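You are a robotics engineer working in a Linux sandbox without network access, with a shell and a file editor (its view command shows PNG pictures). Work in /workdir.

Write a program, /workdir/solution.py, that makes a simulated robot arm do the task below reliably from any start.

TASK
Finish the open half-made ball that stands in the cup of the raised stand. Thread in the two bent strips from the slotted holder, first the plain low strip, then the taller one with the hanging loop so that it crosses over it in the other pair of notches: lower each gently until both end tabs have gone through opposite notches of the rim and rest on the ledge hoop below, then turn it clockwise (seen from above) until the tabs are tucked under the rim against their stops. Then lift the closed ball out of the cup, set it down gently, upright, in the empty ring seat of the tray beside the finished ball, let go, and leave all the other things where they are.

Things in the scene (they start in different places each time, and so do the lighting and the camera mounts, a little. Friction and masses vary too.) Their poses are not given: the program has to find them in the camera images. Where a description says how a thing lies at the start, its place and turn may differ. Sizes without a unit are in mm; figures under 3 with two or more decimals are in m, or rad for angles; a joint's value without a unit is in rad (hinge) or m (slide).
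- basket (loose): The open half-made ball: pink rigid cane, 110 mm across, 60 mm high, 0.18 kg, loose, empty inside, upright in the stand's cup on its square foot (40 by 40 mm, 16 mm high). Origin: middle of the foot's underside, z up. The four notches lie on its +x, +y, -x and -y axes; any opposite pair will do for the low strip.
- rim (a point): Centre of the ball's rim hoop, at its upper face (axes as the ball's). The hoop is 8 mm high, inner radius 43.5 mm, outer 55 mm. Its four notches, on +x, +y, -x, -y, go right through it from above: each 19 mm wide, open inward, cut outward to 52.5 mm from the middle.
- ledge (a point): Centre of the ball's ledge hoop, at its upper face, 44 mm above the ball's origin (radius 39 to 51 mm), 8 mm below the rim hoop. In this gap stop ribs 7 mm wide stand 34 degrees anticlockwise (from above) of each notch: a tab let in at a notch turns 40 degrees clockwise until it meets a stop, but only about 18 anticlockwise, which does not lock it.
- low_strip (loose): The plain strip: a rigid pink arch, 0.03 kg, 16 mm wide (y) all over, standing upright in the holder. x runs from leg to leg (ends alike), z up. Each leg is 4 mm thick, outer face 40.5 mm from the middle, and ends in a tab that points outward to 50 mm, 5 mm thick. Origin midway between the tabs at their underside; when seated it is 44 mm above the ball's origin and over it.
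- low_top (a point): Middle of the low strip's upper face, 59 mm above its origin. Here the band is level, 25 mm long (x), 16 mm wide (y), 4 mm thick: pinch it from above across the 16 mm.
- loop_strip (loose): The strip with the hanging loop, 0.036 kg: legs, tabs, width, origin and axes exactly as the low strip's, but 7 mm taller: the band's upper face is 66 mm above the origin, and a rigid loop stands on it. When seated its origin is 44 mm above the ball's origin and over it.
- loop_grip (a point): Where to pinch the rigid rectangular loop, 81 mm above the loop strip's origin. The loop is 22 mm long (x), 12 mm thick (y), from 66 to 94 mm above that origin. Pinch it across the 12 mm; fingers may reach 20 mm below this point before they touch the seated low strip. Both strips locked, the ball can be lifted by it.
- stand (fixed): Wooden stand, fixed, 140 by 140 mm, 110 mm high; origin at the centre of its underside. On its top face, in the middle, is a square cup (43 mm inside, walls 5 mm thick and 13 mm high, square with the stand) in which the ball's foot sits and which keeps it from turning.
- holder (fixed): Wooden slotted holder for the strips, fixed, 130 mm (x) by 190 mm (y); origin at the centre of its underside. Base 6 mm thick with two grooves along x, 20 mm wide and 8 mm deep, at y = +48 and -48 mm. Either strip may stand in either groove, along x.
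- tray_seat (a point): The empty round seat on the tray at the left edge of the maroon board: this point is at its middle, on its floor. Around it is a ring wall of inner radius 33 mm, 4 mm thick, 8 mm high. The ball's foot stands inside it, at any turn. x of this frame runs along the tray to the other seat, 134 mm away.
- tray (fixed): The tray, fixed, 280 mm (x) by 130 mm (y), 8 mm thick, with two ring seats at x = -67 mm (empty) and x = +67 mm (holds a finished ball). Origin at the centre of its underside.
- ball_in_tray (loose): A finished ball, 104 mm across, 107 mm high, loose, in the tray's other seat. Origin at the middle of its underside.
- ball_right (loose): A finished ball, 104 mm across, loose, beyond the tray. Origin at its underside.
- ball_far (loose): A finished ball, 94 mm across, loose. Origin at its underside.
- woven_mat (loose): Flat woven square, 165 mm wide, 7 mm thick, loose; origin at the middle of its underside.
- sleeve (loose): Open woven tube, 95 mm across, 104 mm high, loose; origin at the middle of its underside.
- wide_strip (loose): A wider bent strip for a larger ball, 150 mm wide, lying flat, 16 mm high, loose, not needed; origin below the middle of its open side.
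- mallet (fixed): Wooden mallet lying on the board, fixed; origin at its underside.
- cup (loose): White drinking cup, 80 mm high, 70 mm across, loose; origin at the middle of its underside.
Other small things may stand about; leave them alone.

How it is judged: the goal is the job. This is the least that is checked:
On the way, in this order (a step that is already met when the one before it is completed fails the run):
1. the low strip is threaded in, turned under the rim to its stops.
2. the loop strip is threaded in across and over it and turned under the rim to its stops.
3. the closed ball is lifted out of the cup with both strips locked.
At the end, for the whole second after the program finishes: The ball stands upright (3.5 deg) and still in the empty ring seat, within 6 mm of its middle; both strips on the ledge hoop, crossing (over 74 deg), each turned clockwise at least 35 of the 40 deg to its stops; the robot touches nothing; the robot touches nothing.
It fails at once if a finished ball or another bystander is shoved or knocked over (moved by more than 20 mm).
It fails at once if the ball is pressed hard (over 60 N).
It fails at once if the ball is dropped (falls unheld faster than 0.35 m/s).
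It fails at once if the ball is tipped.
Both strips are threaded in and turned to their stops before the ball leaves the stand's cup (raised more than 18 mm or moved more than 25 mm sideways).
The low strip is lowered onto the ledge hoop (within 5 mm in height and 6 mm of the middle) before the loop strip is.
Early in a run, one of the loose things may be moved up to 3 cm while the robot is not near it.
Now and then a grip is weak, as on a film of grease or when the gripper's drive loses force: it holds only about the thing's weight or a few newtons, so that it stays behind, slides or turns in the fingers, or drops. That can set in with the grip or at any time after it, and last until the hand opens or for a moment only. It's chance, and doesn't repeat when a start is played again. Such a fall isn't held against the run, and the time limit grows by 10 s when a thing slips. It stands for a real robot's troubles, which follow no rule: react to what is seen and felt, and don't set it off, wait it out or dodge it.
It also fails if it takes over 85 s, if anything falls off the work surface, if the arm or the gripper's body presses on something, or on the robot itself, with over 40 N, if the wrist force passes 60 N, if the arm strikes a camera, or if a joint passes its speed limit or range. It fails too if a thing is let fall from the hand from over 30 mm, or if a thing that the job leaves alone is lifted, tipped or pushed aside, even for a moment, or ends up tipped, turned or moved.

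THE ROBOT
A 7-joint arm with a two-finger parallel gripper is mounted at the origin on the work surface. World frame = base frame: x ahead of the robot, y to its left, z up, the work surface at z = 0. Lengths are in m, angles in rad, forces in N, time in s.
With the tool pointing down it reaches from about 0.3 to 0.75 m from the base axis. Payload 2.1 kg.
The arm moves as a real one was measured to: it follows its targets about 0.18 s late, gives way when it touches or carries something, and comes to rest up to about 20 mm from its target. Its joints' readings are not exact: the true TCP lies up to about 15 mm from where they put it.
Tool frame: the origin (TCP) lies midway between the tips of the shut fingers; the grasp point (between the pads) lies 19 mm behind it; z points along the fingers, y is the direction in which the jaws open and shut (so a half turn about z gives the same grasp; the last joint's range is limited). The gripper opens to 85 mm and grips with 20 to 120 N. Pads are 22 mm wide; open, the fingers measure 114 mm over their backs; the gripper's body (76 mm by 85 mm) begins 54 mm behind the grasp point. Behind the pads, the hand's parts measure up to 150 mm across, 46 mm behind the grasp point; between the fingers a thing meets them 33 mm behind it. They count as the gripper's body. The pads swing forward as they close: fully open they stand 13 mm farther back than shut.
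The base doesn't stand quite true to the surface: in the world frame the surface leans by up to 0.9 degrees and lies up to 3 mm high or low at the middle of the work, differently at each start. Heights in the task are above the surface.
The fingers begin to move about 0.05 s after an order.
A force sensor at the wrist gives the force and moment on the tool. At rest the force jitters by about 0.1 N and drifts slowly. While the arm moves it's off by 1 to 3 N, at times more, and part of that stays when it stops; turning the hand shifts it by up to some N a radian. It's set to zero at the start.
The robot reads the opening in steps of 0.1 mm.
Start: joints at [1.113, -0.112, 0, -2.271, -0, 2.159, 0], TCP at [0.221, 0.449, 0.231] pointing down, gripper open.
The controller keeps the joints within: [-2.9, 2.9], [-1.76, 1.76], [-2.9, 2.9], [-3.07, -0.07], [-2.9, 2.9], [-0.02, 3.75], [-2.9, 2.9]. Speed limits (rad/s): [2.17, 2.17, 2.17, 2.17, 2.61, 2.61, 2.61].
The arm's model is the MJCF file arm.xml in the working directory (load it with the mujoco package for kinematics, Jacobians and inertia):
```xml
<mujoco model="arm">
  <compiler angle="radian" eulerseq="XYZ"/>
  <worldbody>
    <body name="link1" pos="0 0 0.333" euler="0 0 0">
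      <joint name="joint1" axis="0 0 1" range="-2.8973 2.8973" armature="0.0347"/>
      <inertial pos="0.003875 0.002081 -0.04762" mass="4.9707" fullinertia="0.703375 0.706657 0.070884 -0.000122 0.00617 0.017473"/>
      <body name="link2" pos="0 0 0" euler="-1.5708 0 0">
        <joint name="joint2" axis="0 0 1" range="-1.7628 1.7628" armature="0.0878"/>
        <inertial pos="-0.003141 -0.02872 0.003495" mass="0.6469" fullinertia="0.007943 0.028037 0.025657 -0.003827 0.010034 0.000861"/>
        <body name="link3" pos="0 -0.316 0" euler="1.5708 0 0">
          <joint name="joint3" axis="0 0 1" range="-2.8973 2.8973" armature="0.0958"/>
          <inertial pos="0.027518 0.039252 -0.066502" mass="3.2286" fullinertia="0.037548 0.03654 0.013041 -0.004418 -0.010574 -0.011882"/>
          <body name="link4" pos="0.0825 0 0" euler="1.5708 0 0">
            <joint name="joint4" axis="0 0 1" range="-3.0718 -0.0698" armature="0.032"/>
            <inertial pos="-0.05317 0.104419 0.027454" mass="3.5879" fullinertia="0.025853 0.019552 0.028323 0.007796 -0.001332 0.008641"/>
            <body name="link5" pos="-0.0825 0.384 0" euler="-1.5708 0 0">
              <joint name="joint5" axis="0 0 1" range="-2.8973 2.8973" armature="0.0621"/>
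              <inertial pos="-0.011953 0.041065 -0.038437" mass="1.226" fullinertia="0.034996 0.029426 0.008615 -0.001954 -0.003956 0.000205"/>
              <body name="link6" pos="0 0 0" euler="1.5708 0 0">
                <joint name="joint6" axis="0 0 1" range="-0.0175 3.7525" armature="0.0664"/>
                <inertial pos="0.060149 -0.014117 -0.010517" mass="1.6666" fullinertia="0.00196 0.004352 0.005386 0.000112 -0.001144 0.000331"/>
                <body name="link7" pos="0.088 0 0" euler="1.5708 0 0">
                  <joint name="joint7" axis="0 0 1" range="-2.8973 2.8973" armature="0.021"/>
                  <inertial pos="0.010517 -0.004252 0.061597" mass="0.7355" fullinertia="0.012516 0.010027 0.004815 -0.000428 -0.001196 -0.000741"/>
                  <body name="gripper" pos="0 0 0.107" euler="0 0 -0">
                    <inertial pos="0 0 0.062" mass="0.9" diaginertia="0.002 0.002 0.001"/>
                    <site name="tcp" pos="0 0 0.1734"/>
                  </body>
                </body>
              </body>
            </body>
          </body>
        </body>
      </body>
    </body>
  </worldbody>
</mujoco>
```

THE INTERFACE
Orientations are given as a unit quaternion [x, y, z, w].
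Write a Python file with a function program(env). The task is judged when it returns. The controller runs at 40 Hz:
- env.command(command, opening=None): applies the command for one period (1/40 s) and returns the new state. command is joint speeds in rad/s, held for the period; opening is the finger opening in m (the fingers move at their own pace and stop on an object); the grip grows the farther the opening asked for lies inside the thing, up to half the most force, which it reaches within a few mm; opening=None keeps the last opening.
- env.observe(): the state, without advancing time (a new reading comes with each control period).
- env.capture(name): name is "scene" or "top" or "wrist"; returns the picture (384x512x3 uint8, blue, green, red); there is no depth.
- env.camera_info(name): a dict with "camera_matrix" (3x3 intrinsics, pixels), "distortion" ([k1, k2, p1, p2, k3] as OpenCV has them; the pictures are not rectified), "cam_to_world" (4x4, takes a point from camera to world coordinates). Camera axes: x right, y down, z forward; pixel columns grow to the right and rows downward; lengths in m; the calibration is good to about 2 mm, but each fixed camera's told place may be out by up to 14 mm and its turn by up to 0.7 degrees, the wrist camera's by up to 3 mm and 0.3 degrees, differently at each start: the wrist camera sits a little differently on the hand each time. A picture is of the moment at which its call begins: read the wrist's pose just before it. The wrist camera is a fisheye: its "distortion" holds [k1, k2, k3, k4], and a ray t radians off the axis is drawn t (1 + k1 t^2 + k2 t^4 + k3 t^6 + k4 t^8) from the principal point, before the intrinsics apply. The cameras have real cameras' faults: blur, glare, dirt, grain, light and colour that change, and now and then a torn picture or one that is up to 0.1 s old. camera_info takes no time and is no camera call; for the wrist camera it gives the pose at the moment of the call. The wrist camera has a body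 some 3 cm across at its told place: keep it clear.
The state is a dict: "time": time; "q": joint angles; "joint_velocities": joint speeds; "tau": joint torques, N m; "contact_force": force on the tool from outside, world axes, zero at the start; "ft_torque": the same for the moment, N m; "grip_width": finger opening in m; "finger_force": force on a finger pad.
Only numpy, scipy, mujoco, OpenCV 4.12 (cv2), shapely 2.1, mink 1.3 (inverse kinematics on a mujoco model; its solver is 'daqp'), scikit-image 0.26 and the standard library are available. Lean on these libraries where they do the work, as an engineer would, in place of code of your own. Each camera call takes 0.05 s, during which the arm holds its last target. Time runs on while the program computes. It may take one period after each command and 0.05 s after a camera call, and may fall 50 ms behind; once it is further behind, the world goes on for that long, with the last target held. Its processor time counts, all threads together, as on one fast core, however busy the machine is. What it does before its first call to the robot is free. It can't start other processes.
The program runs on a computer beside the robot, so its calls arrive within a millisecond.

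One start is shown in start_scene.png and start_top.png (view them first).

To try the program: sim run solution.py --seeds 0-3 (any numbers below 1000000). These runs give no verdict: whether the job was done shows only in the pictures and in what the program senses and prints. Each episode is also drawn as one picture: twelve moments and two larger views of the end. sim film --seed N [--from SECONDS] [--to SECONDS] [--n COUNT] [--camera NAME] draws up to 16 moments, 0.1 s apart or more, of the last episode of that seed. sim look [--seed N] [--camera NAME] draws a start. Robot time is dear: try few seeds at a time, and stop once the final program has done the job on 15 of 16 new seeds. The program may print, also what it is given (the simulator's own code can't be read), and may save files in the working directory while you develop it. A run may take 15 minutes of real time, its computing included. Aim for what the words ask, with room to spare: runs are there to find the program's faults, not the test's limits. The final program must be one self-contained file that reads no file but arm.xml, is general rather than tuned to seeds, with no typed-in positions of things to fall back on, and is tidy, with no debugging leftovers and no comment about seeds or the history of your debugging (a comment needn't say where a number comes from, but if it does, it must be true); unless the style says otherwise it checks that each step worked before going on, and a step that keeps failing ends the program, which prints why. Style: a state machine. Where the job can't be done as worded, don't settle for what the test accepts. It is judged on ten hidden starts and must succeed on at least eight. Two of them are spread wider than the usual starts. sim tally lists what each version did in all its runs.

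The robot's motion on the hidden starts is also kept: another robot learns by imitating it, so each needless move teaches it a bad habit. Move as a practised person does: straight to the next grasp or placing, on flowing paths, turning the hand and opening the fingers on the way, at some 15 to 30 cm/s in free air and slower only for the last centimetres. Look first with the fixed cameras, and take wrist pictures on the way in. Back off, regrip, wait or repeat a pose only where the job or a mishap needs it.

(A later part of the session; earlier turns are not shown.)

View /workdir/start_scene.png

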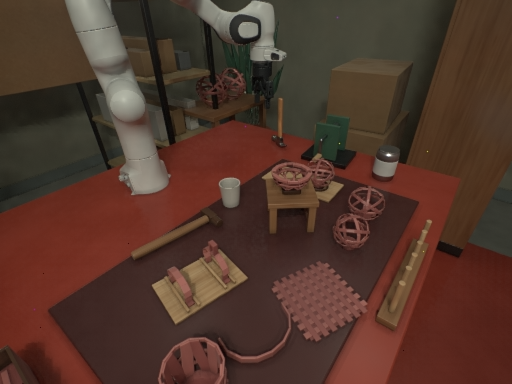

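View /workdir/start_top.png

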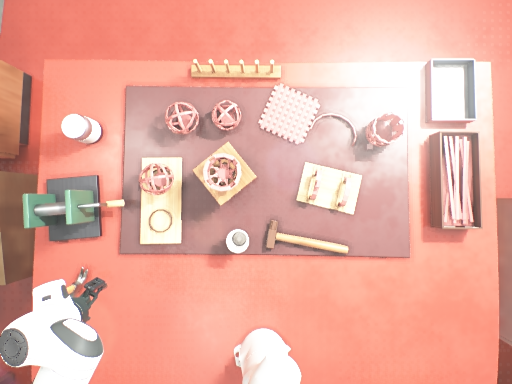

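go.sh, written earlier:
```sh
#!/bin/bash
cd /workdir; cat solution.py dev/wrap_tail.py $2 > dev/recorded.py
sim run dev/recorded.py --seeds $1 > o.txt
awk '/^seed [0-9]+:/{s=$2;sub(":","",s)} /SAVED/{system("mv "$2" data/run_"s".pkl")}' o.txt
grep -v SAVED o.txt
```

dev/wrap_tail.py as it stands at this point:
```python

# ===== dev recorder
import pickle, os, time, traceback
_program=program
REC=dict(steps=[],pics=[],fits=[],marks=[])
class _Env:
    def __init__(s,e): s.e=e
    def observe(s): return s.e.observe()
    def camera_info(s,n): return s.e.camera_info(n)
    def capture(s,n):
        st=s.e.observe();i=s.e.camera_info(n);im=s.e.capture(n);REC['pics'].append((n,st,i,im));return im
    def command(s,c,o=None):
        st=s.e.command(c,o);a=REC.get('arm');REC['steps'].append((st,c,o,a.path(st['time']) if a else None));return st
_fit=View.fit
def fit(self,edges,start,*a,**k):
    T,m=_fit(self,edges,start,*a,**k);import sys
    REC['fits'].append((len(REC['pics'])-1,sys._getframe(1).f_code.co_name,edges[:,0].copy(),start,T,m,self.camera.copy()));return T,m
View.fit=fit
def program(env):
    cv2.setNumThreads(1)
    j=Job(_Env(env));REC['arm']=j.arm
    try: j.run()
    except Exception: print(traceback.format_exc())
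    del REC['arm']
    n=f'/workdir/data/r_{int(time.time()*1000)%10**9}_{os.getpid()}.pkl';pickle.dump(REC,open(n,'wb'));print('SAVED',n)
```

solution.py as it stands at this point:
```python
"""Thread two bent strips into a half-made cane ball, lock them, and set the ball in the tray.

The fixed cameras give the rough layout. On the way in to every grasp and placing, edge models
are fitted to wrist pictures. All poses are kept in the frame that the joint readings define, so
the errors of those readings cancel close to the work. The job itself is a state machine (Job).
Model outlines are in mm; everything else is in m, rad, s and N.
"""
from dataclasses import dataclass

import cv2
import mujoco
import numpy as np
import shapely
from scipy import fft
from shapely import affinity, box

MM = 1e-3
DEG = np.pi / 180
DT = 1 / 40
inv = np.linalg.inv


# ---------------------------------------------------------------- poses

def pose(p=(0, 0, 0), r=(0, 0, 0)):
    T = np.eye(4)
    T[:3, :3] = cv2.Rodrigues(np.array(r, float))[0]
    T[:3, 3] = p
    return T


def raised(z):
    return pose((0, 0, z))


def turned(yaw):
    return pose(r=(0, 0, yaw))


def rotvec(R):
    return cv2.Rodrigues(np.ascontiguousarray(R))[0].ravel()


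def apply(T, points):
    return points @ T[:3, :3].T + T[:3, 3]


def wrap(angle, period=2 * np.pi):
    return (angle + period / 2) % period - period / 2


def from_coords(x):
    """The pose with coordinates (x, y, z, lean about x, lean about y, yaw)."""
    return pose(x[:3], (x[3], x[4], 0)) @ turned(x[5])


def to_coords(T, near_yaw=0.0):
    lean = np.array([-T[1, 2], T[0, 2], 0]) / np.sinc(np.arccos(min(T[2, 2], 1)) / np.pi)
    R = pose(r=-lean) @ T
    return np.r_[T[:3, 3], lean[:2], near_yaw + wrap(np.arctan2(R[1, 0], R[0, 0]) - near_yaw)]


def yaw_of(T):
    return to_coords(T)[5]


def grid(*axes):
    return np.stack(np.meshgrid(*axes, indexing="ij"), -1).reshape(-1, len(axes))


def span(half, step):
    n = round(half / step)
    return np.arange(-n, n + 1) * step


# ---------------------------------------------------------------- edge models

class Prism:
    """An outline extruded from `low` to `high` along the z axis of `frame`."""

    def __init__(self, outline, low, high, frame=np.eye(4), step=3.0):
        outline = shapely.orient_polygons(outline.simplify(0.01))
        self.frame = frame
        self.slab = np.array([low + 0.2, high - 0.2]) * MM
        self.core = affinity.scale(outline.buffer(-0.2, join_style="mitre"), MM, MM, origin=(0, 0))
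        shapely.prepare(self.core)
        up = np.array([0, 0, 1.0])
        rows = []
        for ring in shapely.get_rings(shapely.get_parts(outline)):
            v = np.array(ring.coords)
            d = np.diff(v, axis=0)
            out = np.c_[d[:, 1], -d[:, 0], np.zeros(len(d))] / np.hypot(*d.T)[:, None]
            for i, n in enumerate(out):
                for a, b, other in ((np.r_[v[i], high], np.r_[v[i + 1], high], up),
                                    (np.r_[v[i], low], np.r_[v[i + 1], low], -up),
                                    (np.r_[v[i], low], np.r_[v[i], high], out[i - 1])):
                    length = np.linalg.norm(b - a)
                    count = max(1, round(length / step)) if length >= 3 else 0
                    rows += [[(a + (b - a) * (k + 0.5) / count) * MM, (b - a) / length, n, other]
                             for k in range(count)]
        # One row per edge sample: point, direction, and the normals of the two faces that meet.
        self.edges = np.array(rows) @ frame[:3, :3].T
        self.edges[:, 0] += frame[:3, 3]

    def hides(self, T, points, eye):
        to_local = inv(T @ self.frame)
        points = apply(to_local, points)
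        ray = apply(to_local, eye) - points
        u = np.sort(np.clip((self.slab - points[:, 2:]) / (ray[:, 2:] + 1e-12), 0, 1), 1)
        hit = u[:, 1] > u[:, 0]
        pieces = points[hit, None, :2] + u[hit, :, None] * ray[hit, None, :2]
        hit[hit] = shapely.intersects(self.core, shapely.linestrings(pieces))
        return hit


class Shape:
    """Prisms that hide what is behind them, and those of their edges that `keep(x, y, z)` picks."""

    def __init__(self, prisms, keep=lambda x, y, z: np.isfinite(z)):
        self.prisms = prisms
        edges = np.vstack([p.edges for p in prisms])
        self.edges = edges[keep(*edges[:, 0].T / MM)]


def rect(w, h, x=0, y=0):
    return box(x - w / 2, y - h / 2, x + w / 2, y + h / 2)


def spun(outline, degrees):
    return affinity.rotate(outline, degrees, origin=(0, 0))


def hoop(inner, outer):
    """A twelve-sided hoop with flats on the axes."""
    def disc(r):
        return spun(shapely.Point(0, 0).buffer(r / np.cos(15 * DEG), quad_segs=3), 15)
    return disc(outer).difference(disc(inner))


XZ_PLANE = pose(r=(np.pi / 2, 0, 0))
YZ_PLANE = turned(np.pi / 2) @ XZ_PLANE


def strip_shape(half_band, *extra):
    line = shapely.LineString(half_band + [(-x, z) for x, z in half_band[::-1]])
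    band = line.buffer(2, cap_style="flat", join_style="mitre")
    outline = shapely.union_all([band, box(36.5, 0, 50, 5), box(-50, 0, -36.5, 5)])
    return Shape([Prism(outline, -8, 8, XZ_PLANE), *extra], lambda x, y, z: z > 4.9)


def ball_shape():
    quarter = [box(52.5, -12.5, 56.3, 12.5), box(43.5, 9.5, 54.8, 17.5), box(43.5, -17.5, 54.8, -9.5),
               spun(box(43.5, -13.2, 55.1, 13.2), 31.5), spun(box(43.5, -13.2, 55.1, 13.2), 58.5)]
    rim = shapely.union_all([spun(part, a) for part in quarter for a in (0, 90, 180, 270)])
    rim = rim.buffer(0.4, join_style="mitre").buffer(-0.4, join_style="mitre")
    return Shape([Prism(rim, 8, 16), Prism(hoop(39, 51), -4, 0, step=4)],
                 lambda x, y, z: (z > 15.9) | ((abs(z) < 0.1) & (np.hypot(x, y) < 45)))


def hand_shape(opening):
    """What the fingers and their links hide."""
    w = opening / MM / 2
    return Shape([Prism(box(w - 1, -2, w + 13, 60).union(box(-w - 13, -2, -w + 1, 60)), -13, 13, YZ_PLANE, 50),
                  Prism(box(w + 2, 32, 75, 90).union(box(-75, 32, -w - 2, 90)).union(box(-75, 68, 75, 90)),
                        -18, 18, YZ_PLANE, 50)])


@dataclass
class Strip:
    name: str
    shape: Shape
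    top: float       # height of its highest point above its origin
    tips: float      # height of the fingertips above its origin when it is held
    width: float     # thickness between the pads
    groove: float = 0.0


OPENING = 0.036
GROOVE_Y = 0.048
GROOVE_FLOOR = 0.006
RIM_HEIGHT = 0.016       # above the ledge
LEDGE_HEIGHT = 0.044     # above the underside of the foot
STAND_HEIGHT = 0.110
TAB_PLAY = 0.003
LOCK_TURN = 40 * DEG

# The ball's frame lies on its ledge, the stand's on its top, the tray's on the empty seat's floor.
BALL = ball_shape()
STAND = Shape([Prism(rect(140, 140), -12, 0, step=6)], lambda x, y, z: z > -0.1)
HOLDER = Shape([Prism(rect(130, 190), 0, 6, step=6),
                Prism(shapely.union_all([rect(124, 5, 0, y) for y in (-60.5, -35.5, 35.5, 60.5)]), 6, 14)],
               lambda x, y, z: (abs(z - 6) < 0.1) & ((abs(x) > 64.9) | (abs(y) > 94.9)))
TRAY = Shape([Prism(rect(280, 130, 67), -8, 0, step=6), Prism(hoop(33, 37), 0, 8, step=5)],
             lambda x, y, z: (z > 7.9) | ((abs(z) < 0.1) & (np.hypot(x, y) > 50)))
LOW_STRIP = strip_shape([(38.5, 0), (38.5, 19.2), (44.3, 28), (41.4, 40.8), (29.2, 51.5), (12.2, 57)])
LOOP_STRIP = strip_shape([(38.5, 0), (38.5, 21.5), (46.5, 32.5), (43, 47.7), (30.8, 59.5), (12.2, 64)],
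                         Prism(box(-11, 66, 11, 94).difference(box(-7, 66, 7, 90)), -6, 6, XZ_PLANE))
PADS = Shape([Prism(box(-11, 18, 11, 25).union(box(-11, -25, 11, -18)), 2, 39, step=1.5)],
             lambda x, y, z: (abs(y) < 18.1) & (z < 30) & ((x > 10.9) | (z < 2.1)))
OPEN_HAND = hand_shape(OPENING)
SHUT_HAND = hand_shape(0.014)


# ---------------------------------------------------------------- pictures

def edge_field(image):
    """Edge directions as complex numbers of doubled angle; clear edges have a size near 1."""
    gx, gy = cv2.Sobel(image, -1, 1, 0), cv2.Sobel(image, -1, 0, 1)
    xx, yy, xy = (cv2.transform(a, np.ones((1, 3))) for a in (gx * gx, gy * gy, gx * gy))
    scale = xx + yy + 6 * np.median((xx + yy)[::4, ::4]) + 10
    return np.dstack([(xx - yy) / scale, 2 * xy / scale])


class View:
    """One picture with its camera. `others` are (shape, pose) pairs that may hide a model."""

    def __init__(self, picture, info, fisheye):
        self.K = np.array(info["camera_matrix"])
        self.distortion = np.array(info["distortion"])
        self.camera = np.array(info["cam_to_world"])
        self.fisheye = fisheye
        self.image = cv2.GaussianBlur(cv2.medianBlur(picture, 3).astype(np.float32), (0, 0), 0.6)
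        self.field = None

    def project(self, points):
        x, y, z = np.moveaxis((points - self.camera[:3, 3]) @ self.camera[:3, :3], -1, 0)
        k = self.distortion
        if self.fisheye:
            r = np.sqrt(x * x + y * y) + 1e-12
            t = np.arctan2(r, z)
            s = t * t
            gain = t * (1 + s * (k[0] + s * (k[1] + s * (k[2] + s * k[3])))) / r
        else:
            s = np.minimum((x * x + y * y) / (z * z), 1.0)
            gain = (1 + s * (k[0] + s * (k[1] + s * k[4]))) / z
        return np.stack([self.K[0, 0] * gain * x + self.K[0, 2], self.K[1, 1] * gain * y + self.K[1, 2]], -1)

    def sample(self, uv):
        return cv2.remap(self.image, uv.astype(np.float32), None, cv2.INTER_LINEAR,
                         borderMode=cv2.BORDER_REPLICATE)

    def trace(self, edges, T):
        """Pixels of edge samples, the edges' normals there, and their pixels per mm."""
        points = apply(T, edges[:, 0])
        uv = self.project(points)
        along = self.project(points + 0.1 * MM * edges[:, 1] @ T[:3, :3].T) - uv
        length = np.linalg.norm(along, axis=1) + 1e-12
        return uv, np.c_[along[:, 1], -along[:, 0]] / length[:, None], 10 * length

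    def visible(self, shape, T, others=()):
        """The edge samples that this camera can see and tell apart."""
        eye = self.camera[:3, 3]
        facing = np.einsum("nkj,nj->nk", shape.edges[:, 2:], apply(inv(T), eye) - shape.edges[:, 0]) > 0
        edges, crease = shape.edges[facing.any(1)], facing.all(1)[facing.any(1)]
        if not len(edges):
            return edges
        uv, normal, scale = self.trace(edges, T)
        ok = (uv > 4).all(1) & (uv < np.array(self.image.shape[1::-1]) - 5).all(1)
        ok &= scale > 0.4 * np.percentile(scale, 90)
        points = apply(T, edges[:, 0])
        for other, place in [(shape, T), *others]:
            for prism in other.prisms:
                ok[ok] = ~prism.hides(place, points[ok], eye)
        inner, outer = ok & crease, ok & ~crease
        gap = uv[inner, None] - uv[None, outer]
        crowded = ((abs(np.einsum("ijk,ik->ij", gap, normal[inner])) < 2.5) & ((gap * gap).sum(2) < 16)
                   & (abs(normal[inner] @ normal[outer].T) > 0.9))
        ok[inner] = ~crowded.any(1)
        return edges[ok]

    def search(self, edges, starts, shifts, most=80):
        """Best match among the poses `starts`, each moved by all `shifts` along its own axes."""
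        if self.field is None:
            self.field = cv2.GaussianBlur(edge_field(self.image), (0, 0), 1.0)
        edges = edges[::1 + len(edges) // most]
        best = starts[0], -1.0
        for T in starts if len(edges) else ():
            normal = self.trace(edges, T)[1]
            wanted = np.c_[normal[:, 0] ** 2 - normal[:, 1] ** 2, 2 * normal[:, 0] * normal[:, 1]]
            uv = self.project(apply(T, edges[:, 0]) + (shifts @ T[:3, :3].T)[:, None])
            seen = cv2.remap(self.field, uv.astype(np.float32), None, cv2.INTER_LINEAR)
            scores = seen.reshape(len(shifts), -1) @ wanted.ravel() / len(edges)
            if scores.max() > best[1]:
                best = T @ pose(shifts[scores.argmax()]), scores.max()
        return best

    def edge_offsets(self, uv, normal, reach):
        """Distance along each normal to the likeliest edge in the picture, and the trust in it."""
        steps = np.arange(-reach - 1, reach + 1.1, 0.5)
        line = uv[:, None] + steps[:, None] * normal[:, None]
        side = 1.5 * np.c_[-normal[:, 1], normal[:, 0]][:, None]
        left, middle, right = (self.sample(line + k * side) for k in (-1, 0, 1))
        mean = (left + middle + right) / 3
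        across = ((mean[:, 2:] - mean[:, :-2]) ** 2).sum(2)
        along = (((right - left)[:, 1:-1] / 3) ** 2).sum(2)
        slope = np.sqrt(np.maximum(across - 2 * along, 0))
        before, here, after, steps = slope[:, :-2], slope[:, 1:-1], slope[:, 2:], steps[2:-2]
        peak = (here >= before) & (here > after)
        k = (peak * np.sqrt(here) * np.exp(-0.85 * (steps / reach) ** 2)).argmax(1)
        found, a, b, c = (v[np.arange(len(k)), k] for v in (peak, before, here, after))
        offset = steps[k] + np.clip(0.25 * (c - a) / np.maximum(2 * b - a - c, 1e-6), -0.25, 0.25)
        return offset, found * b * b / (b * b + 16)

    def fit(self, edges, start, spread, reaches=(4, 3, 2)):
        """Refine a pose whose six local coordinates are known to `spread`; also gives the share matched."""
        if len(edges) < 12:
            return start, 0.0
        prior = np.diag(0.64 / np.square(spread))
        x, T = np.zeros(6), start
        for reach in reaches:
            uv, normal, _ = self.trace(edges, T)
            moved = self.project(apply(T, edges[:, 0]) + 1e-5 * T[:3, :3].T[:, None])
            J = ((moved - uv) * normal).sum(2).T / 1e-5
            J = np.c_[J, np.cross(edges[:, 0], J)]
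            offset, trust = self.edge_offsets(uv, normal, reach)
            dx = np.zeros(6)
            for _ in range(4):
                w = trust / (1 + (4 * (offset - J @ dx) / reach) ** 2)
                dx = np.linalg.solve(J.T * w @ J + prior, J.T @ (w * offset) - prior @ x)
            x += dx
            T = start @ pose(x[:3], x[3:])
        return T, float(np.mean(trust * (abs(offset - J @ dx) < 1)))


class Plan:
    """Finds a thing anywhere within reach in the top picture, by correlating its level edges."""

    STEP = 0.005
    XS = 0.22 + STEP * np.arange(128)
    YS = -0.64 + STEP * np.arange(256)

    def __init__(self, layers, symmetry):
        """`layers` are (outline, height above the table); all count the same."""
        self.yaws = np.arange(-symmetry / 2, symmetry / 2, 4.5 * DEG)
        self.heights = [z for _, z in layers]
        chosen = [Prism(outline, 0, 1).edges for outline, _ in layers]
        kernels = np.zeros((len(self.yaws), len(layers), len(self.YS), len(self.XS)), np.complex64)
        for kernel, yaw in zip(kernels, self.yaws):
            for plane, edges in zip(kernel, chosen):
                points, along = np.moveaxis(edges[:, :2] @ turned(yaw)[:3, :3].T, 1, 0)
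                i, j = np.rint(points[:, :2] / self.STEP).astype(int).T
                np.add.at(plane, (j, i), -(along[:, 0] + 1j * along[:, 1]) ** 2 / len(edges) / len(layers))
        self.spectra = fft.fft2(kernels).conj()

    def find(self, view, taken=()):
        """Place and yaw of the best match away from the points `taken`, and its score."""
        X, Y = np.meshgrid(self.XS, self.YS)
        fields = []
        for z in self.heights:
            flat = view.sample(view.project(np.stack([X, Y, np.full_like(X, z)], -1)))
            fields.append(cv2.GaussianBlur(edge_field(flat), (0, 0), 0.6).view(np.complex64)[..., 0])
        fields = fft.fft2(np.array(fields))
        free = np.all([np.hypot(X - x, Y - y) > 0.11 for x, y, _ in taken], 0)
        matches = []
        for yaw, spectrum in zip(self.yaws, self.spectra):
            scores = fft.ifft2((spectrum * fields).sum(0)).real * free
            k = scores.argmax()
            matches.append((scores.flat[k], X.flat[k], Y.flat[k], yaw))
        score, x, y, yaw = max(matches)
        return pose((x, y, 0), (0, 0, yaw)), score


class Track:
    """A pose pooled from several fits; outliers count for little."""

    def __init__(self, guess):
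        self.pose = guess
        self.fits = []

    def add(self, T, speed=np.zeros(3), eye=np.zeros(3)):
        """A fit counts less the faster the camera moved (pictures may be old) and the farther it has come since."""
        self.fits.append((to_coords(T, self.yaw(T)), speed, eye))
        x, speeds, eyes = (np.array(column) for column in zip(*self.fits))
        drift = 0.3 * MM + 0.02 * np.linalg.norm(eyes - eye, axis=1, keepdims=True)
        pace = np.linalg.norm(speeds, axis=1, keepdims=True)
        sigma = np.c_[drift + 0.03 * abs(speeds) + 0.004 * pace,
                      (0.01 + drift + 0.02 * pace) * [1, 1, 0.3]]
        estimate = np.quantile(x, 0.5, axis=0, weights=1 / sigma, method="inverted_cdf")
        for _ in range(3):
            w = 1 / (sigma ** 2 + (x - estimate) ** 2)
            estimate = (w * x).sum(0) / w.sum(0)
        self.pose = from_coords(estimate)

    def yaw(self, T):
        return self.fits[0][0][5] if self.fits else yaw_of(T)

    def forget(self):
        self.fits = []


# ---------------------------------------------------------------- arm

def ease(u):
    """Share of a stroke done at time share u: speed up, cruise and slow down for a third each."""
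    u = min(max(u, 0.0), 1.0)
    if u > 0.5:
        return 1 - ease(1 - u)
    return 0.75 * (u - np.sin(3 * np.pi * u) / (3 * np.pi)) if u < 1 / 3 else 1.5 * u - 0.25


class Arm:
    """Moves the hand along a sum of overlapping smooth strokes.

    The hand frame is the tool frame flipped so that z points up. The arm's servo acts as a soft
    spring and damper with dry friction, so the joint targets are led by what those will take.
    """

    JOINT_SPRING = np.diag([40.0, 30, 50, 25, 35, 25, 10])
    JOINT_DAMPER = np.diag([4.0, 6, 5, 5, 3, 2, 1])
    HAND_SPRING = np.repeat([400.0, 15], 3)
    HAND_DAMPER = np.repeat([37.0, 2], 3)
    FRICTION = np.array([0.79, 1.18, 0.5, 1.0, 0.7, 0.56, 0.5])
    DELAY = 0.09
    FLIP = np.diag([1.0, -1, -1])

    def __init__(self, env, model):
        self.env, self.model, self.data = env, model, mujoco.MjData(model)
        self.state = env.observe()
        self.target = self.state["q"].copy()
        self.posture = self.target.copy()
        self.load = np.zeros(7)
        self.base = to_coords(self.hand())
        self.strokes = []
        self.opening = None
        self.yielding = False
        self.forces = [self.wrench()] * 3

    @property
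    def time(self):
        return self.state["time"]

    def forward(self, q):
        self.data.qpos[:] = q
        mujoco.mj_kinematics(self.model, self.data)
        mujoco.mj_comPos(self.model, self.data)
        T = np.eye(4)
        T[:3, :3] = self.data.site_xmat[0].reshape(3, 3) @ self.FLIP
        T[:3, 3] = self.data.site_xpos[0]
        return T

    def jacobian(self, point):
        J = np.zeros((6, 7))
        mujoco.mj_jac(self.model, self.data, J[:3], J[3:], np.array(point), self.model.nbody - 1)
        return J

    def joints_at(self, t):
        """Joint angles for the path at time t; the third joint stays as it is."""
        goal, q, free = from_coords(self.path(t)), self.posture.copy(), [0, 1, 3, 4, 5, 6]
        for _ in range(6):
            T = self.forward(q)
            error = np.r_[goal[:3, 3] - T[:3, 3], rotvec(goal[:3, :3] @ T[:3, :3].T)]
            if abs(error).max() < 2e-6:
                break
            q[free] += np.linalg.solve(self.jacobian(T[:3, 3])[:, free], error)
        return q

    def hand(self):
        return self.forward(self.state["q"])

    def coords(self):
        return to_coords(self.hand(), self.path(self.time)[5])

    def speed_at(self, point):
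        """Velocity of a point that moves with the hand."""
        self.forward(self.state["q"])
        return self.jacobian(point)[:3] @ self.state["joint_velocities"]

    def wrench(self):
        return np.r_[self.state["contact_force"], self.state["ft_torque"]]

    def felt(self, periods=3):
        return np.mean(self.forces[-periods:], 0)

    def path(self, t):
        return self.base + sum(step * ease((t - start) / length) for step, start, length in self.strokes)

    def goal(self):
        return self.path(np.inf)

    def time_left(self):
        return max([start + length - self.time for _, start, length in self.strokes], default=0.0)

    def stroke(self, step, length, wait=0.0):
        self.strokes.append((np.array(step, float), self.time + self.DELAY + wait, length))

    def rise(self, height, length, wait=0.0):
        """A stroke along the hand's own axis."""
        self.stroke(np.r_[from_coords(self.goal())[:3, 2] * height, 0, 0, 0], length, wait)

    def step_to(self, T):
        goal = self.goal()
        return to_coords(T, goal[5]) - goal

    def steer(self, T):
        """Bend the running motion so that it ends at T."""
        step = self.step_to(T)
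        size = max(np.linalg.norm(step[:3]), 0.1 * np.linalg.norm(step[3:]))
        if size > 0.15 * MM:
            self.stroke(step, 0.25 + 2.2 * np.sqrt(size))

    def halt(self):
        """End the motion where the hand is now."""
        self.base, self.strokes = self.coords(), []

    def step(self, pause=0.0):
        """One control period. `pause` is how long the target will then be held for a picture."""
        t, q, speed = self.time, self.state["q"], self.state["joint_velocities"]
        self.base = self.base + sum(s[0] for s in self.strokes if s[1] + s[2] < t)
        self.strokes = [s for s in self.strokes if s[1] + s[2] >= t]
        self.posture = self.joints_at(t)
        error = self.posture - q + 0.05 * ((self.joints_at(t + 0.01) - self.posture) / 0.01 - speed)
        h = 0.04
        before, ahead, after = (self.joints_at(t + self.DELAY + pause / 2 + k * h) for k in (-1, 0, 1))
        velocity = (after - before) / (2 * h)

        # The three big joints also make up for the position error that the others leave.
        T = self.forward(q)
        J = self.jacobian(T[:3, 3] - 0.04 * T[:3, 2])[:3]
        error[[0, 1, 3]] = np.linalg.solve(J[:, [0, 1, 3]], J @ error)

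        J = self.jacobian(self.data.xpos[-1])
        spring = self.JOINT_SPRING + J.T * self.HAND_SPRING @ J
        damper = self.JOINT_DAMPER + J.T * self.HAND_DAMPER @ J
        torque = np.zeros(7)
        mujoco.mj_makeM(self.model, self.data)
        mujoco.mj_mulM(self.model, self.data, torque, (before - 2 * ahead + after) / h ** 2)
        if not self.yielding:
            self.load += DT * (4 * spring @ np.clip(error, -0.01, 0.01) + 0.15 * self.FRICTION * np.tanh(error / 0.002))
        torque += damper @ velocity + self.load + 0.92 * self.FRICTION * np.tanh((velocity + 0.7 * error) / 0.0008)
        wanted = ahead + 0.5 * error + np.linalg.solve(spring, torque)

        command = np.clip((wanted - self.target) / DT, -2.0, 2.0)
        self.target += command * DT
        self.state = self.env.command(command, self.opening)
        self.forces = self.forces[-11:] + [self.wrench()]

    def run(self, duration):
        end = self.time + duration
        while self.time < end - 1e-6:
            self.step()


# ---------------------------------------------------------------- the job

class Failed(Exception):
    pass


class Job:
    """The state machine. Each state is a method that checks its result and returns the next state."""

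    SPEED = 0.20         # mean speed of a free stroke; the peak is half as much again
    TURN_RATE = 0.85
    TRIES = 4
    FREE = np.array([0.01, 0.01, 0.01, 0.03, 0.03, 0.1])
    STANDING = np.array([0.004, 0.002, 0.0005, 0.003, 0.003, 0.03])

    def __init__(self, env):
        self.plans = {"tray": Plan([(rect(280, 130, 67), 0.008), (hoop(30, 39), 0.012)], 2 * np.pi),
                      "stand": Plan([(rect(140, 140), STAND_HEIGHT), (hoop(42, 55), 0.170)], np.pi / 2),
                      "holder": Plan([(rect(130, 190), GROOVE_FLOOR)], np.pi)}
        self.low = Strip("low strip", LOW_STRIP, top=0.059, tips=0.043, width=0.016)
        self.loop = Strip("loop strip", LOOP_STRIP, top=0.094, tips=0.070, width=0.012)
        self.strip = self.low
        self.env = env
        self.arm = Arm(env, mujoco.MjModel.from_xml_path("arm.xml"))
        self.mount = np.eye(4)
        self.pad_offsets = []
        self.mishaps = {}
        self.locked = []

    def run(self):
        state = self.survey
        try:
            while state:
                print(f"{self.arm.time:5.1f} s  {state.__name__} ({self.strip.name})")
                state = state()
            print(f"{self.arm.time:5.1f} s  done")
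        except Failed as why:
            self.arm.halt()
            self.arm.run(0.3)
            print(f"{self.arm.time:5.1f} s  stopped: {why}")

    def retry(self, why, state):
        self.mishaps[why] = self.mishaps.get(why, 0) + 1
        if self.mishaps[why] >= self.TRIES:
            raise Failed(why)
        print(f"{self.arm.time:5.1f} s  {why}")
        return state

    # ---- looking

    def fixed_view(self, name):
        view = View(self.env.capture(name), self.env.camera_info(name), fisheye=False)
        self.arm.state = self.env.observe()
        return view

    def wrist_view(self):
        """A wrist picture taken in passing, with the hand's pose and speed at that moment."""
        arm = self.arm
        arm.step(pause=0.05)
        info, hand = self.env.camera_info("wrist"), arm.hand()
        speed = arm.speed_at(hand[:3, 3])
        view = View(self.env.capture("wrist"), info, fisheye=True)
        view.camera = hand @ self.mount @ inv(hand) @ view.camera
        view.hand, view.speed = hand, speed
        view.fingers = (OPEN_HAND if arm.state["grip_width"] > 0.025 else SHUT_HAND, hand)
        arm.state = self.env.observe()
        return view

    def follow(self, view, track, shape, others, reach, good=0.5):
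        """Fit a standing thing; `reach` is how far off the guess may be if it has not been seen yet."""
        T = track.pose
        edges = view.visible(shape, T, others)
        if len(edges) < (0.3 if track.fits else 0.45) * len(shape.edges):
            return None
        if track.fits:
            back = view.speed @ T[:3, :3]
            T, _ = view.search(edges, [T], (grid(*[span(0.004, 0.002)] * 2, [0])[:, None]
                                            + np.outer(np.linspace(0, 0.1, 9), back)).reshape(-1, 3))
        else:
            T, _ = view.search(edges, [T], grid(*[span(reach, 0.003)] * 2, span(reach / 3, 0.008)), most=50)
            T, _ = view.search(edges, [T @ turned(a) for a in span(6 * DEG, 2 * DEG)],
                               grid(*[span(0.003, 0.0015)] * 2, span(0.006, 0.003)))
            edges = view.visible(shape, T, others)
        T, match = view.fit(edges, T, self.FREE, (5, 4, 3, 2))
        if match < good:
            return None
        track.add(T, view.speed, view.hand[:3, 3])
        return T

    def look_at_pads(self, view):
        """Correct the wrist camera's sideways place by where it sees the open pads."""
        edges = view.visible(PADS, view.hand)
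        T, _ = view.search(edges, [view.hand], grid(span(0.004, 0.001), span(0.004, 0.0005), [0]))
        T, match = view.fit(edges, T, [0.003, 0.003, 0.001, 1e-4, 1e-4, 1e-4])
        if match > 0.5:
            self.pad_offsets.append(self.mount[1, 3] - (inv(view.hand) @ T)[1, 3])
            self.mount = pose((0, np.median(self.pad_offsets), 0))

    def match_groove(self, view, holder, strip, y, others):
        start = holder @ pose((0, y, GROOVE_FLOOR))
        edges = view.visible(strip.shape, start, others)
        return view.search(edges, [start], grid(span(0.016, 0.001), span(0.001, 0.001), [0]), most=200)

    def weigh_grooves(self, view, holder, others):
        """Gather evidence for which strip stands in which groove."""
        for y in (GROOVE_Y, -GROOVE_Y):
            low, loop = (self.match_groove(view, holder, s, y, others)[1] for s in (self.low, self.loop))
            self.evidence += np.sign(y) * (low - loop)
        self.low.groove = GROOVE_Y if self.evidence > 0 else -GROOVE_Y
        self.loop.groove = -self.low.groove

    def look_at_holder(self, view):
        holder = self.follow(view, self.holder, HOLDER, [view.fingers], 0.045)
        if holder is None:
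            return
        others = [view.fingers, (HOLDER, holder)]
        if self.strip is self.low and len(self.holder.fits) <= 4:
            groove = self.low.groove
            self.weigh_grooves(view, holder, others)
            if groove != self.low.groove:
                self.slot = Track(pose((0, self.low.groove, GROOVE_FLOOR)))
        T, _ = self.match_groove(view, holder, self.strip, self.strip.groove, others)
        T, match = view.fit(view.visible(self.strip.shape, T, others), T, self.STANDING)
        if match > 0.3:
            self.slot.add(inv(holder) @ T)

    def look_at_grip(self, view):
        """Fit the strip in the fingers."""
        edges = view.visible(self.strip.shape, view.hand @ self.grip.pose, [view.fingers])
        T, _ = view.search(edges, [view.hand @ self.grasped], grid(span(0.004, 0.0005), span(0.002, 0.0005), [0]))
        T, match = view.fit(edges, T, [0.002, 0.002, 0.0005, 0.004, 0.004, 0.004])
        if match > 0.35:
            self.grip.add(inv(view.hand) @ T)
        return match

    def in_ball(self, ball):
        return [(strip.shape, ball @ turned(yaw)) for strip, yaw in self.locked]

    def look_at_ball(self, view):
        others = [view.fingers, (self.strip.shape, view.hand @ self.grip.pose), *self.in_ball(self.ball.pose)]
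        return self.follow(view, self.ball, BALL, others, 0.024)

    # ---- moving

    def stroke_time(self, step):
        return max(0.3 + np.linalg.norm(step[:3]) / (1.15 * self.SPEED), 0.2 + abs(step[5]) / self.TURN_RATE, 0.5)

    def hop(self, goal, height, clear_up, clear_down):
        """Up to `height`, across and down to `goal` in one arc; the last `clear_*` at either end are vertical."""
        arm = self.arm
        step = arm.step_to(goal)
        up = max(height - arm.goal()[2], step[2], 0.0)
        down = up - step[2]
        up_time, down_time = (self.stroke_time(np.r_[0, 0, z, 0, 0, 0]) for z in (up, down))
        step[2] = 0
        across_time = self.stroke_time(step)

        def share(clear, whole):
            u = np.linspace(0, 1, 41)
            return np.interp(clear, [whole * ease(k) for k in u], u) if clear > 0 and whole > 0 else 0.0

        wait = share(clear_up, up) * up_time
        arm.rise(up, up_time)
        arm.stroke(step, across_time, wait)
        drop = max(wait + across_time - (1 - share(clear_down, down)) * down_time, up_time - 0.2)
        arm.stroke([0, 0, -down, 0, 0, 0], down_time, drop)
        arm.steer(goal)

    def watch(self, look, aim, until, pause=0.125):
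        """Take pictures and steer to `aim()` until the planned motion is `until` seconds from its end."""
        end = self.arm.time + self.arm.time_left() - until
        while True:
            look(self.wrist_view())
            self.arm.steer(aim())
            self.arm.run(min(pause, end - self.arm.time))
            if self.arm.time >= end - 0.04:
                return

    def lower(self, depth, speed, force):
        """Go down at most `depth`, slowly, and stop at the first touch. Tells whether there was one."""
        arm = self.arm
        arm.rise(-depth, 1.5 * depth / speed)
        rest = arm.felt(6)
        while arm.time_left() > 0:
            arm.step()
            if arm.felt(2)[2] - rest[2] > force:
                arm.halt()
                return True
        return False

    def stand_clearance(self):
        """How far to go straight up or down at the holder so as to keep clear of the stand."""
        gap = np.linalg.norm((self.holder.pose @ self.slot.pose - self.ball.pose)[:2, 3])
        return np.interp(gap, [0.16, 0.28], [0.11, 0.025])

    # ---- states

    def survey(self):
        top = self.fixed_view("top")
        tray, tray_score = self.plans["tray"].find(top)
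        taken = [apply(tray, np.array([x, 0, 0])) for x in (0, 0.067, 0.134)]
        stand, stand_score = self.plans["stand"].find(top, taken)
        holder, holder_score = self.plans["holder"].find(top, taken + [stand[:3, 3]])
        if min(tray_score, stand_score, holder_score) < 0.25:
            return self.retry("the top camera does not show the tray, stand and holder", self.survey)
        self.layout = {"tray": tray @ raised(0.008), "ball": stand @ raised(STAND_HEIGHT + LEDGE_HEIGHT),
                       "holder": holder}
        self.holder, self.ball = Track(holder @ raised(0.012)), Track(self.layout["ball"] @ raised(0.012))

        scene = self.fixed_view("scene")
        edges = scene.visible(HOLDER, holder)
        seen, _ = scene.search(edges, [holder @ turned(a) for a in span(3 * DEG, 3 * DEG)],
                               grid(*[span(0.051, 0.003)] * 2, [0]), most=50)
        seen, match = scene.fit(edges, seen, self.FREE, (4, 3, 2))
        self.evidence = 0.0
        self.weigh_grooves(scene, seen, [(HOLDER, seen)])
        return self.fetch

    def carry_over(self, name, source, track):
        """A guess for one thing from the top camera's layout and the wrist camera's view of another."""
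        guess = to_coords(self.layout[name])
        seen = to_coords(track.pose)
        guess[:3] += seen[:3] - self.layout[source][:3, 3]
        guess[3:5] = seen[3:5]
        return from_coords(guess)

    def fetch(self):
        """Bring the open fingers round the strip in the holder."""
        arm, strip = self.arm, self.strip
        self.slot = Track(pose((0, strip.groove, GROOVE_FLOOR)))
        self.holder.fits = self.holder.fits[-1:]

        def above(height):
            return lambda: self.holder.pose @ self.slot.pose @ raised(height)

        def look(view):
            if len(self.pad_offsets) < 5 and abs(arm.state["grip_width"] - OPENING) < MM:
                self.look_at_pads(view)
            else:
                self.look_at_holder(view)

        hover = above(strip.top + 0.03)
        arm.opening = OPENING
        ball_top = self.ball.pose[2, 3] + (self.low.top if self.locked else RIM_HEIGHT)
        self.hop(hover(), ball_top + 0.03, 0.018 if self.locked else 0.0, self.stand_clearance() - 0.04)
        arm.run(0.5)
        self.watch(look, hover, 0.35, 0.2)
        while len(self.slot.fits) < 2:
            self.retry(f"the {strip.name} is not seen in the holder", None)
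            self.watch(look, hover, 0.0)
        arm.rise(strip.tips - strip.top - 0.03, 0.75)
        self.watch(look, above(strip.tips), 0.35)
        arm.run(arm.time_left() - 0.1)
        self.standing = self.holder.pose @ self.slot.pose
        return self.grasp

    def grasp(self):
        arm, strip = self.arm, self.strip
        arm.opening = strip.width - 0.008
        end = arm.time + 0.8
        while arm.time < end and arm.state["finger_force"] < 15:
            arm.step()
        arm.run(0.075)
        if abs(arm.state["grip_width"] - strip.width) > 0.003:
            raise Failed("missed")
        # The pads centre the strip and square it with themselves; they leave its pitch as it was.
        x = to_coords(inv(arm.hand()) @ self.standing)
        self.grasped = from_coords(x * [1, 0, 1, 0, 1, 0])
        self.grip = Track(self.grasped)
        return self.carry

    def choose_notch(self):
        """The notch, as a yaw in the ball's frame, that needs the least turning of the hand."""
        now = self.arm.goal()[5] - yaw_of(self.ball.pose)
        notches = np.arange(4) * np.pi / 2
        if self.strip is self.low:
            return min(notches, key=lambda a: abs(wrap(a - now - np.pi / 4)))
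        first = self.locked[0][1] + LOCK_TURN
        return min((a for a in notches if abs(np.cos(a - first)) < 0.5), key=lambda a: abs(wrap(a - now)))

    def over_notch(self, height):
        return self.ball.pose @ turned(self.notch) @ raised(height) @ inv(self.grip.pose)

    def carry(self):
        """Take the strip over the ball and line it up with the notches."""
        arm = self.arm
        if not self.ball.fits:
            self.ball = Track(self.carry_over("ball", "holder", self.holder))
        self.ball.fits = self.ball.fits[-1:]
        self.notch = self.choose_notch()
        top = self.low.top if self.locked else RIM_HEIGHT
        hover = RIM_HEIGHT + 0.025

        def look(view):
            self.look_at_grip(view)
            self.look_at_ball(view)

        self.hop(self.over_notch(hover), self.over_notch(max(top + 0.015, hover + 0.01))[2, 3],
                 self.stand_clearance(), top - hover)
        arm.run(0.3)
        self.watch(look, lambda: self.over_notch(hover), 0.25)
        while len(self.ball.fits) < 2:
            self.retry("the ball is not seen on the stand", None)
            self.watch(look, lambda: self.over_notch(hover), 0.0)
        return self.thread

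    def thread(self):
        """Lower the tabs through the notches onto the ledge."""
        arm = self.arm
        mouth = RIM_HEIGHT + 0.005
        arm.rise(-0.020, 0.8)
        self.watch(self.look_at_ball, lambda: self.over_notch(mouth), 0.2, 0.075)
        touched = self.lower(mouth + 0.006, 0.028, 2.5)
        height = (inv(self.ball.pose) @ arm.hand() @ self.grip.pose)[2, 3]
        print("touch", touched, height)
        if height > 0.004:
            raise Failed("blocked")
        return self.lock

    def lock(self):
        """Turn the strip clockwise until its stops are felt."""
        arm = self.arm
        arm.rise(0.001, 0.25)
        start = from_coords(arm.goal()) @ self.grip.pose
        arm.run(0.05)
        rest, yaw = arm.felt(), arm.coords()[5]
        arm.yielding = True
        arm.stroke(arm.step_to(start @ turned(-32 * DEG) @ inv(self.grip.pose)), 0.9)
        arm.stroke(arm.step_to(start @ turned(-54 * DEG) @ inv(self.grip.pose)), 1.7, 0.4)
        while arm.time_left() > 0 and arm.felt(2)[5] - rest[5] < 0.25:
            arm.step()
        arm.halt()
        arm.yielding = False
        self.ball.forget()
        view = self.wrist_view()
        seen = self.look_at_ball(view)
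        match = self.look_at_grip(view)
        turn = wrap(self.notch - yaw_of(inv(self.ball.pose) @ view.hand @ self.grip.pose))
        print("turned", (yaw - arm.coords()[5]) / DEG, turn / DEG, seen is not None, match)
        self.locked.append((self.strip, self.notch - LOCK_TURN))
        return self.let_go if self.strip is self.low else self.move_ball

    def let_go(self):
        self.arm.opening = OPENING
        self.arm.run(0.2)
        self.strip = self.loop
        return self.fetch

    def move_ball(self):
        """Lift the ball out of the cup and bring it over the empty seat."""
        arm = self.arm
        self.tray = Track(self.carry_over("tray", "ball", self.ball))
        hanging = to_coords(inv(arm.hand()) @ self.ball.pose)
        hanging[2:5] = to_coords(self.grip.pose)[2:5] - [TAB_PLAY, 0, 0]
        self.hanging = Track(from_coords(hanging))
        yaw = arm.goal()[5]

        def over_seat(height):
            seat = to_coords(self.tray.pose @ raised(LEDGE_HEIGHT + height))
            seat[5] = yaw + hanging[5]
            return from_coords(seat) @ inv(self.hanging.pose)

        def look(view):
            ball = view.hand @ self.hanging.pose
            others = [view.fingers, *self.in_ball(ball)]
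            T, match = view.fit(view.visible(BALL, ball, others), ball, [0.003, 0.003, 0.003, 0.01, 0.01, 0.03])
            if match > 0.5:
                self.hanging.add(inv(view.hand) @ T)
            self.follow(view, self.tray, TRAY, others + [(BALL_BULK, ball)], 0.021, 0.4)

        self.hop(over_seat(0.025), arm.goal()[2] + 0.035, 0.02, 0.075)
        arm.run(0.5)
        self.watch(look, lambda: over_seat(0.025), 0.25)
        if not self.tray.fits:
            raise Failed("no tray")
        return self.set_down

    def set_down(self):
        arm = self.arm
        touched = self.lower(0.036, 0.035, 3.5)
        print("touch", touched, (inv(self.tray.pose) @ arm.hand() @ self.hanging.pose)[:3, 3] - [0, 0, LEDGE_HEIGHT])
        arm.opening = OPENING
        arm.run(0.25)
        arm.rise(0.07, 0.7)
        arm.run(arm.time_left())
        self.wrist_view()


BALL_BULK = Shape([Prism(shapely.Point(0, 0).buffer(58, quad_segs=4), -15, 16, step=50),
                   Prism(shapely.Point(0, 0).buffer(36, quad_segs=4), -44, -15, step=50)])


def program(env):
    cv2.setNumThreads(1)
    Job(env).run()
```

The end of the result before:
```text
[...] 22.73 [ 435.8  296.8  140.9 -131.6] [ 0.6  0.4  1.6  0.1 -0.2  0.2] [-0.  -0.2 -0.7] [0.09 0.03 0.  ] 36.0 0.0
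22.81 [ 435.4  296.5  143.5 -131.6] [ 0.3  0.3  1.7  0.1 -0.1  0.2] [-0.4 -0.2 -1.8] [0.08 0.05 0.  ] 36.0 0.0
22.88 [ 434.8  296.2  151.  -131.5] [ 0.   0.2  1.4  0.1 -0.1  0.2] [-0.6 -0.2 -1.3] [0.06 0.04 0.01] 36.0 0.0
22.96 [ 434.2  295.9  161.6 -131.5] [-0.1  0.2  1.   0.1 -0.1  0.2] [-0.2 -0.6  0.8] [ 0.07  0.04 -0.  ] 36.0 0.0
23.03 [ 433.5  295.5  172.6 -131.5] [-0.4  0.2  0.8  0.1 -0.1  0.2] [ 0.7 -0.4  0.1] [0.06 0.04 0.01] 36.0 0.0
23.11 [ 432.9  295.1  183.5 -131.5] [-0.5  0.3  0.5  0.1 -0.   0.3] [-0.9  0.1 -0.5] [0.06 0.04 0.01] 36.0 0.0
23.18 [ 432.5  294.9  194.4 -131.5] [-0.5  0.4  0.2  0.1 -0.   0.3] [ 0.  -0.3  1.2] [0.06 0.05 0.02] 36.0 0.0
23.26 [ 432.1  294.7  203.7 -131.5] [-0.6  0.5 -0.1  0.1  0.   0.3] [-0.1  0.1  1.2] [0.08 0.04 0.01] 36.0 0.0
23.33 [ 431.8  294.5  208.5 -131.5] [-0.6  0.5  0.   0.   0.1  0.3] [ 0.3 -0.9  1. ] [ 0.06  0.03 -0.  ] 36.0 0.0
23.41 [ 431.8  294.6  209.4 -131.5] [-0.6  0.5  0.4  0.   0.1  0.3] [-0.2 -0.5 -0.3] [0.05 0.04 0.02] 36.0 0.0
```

```bash
cd /workdir; python - <<'E'
s=open('solution.py').read()
def rep(a,b):
    global s
    assert s.count(a)==1,a
    s=s.replace(a,b)
rep('''    """One picture with its camera. `others` are (shape, pose) pairs that may hide a model."""

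    def __init__(self, picture, info, fisheye):
''','''    """One picture with its camera. `others` are (shape, pose) pairs that may hide a model.

    `tick` is called between pieces of work, so that the arm can be kept moving.
    """

    def __init__(self, picture, info, fisheye, tick=lambda: None):
        self.tick = tick
''')
rep('''            self.field = cv2.GaussianBlur(edge_field(self.image), (0, 0), 1.0)
''','''            self.field = cv2.GaussianBlur(edge_field(self.image), (0, 0), 1.0)
            self.tick()
''')
rep('''            uv = self.project(apply(T, edges[:, 0]) + (shifts @ T[:3, :3].T)[:, None])
            seen = cv2.remap(self.field, uv.astype(np.float32), None, cv2.INTER_LINEAR)
            scores = seen.reshape(len(shifts), -1) @ wanted.ravel() / len(edges)
            if scores.max() > best[1]:
                best = T @ pose(shifts[scores.argmax()]), scores.max()
        return best
''','''            for batch in np.array_split(shifts, 1 + len(shifts) * len(edges) // 15000):
                uv = self.project(apply(T, edges[:, 0]) + (batch @ T[:3, :3].T)[:, None])
                seen = cv2.remap(self.field, uv.astype(np.float32), None, cv2.INTER_LINEAR)
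                scores = seen.reshape(len(batch), -1) @ wanted.ravel() / len(edges)
                if scores.max() > best[1]:
                    best = T @ pose(batch[scores.argmax()]), scores.max()
                self.tick()
        return best
''')
rep('''        ok[inner] = ~crowded.any(1)
''','''        ok[inner] = ~crowded.any(1)
        self.tick()
''')
rep('''            T = start @ pose(x[:3], x[3:])
''','''            T = start @ pose(x[:3], x[3:])
            self.tick()
''')
rep('from dataclasses','import time\nfrom dataclasses')
rep('''    @property
    def time(self):
        return self.state["time"]
''','''    def observe(self, state=None):
        """Take in a new state. The path's clock waits if the program has fallen far behind."""
        state = state or self.env.observe()
        self.time += min(state["time"] - self.state["time"], 0.1)
        self.state = state
        self.busy_since = time.perf_counter()

    def keep_up(self):
        if time.perf_counter() - self.busy_since > 0.4 * DT:
            self.step()
''')
rep('''        self.state = env.observe()
        self.target''','''        self.state = env.observe()
        self.time = self.state["time"]
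        self.busy_since = time.perf_counter()
        self.target''')
rep("self.state = self.env.command(command, self.opening)","self.observe(self.env.command(command, self.opening))")
rep("        self.arm.state = self.env.observe()\n","        self.arm.observe()\n")
rep("        arm.state = self.env.observe()\n","")
rep('''        view = View(self.env.capture("wrist"), info, fisheye=True)
''','''        picture = self.env.capture("wrist")
        arm.observe()
        view = View(picture, info, fisheye=True, tick=arm.keep_up)
''')
rep('''        self.plans = {''','''        self.plans =  {''');rep('plans =  {','plans = {')
a=s.index('    def choose_notch');b=s.index('    def over_notch')
s=s[:a]+'''    def choose_notch(self):
        """The notch, as a yaw in the ball's frame, that needs the least turning of the hand in all."""
        ball, holder = yaw_of(self.ball.pose), yaw_of(self.holder.pose)
        bearing = np.arctan2(*self.ball.pose[1::-1, 3])

        def cost(notch, low):
            yaw = holder + wrap(ball + notch - holder)
            in_range = abs(bearing - yaw + LOCK_TURN / 2) < WRIST_RANGE - LOCK_TURN / 2
            return abs(yaw - holder) + low * abs(yaw - LOCK_TURN - holder) + 100 * (not in_range)

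        notches = np.arange(4) * np.pi / 2
        if self.strip is self.low:
            return min(notches, key=lambda a: cost(a, True) + min(cost(a + k * np.pi / 2, False) for k in (1, -1)))
        first = self.locked[0][1] + LOCK_TURN
        return min((first + k * np.pi / 2 for k in (1, -1)), key=lambda a: cost(a, False))

'''+s[b:]
rep("LOCK_TURN = 40 * DEG","LOCK_TURN = 42 * DEG    # from a notch until the tabs press on the stops\nWRIST_RANGE = 2.5")
rep('''        yaw = arm.goal()[5]

''','''        yaw = max(arm.goal()[5], np.arctan2(*self.tray.pose[1::-1, 3]) - WRIST_RANGE)

''')
rep('''        arm.stroke(arm.step_to(start @ turned(-32 * DEG) @ inv(self.grip.pose)), 0.9)
        arm.stroke(arm.step_to(start @ turned(-54 * DEG) @ inv(self.grip.pose)), 1.7, 0.4)
        while arm.time_left() > 0 and arm.felt(2)[5] - rest[5] < 0.25:
            arm.step()
        arm.halt()
''','''        quick = (38 if self.strip is self.low else 35) * DEG
        arm.stroke(arm.step_to(start @ turned(-quick) @ inv(self.grip.pose)), 1.0)
        arm.stroke(arm.step_to(start @ turned(-quick - 16 * DEG) @ inv(self.grip.pose)), 2.2, 0.3)
        while arm.time_left() > 0 and arm.felt(2)[5] - rest[5] < 0.18:
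            arm.step()
        arm.halt()
        arm.base[5] += 0.4 * DEG
''')
rep('''        self.watch(self.look_at_ball, lambda: self.over_notch(mouth), 0.2, 0.075)
        touched = self.lower(mouth + 0.006, 0.028, 2.5)''','''        self.watch(self.look_at_ball, lambda: self.over_notch(mouth), 0.35, 0.075)
        touched = self.lower(mouth + 0.005, 0.025, 2.0)''')
rep("if abs(arm.state[\"grip_width\"] - strip.width) > 0.003:","if abs(arm.state[\"grip_width\"] - strip.width + 0.0015) > 0.003:")
rep('''        self.watch(look, lambda: over_seat(0.025), 0.25)''','''        self.watch(look, lambda: over_seat(0.025), 0.35)''')
rep('''            self.arm.run(min(pause, end - self.arm.time))
''','''            self.arm.run(min(start + pause, end) - self.arm.time)
''')
rep('''            look(self.wrist_view())
''','''            start = self.arm.time + 0.075
            look(self.wrist_view())
''')
open('solution.py','w').write(s)
E
sed -i "s/a.path(st\['time'\])/a.path(a.time+DT)/" dev/wrap_tail.py
dev/go.sh 0-2,4-8 | grep -vE "fetch|grasp|let_go|survey|carry|thread|drawn|printed"
```

```text
seed 0: ran (10.32 s, 0.22 s of it while the program computed)
  peaks (forces smoothed over 0.04 s; joint_speed as a share of its limit): {'wrist_N': 3.11, 'joint_speed': 0.43}
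      6.5 s  the ball is not seen on the stand
    touch True 0.00480769297841277
      8.9 s  stopped: blocked
seed 1: ran (25.57 s, 0.1 s of it while the program computed)
  peaks (forces smoothed over 0.04 s; joint_speed as a share of its limit): {'wrist_N': 4.82, 'joint_speed': 0.65}
    touch True 0.002310097871499349
      9.1 s  lock (low strip)
    turned 47.9923665261785 43.01128582227653 True 0.4815840423107147
    touch True 0.002250271451860006
     18.4 s  lock (loop strip)
    turned 43.23051530968011 42.61462792388161 True 0.45658451318740845
     20.1 s  move_ball (loop strip)
     21.8 s  set_down (loop strip)
    touch True [ 0.00142818  0.00111849 -0.00226121]
     24.2 s  done
seed 2: ran (24.86 s, 0.48 s of it while the program computed)
  peaks (forces smoothed over 0.04 s; joint_speed as a share of its limit): {'wrist_N': 4.41, 'joint_speed': 0.43}
    touch True 0.0019414291523341468
      8.5 s  lock (low strip)
    turned 48.00457727605621 42.79804058196547 True 0.44524967670440674
    touch True 0.001365907356167942
     16.8 s  lock (loop strip)
    turned 43.08538467709156 42.65804817415444 True 0.4560420513153076
     18.5 s  move_ball (loop strip)
     20.8 s  set_down (loop strip)
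    touch True [-0.00010125  0.00151392 -0.00466518]
     23.2 s  done
seed 4: ran (26.93 s, 0.38 s of it while the program computed)
  peaks (forces smoothed over 0.04 s; joint_speed as a share of its limit): {'wrist_N': 4.4, 'joint_speed': 0.6}
      7.6 s  the ball is not seen on the stand
    touch True -0.0005236912925050061
      9.8 s  lock (low strip)
    turned 48.58546133304368 43.09758419845222 True 0.37763699889183044
    touch True 0.002271839518636548
     19.2 s  lock (loop strip)
    turned 42.75050061366108 40.95502269593377 True 0.5150973796844482
     20.8 s  move_ball (loop strip)
     23.0 s  set_down (loop strip)
    touch True [ 0.00099663  0.00047027 -0.00326089]
     25.4 s  done
seed 5: ran (25.55 s, 0.5 s of it while the program computed)
  peaks (forces smoothed over 0.04 s; joint_speed as a share of its limit): {'wrist_N': 6.07, 'joint_speed': 0.61}
      7.1 s  the ball is not seen on the stand
    touch True 0.0022385118185832623
      9.0 s  lock (low strip)
    turned 48.233345881683796 42.826191763436945 True 0.47122567892074585
    touch True 0.0013232913408157132
     17.6 s  lock (loop strip)
    turned 42.69728792448481 42.36968184218907 True 0.5552017092704773
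     19.2 s  move_ball (loop strip)
     21.4 s  set_down (loop strip)
    touch True [ 0.0006905   0.00160375 -0.00402497]
     23.9 s  done
seed 6: ran (25.3 s, 0.12 s of it while the program computed)
  peaks (forces smoothed over 0.04 s; joint_speed as a share of its limit): {'wrist_N': 5.24, 'joint_speed': 0.53}
      6.4 s  the ball is not seen on the stand
    touch True -0.0011597843298876073
      8.8 s  lock (low strip)
    turned 48.47034781246599 43.004921872450694 True 0.4331494867801666
    touch True 0.0026142478743471087
     17.2 s  lock (loop strip)
    turned 42.90534674786756 42.47502822776073 True 0.41687384247779846
     18.9 s  move_ball (loop strip)
     21.3 s  set_down (loop strip)
    touch True [ 0.0005782   0.00092239 -0.0059024 ]
     23.9 s  done
seed 7: ran (24.48 s, 0.28 s of it while the program computed)
  peaks (forces smoothed over 0.04 s; joint_speed as a share of its limit): {'wrist_N': 4.94, 'joint_speed': 0.42}
      6.6 s  the ball is not seen on the stand
    touch True 0.0029613754712555923
      8.7 s  lock (low strip)
    turned 48.03200975923349 42.975669039497525 True 0.576155424118042
    touch True 0.002542837684759769
     16.9 s  lock (loop strip)
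    turned 43.22893029170918 43.08806913814224 True 0.5099373459815979
     18.6 s  move_ball (loop strip)
     20.6 s  set_down (loop strip)
    touch True [ 0.00113012  0.00143515 -0.00360892]
     23.1 s  done
seed 8: ran (24.57 s, 0.32 s of it while the program computed)
  peaks (forces smoothed over 0.04 s; joint_speed as a share of its limit): {'wrist_N': 4.7, 'joint_speed': 0.68}
    touch True 0.0022928517947408203
      8.7 s  lock (low strip)
    turned 48.10150582732938 42.797482682860384 True 0.5546956062316895
    touch True 0.0015664067767938022
     17.0 s  lock (loop strip)
    turned 41.8662102487942 41.69582440979068 True 0.44125896692276
     18.6 s  move_ball (loop strip)
     20.7 s  set_down (loop strip)
    touch True [ 0.00065562  0.00100137 -0.00482574]
     23.1 s  done
8 run
```

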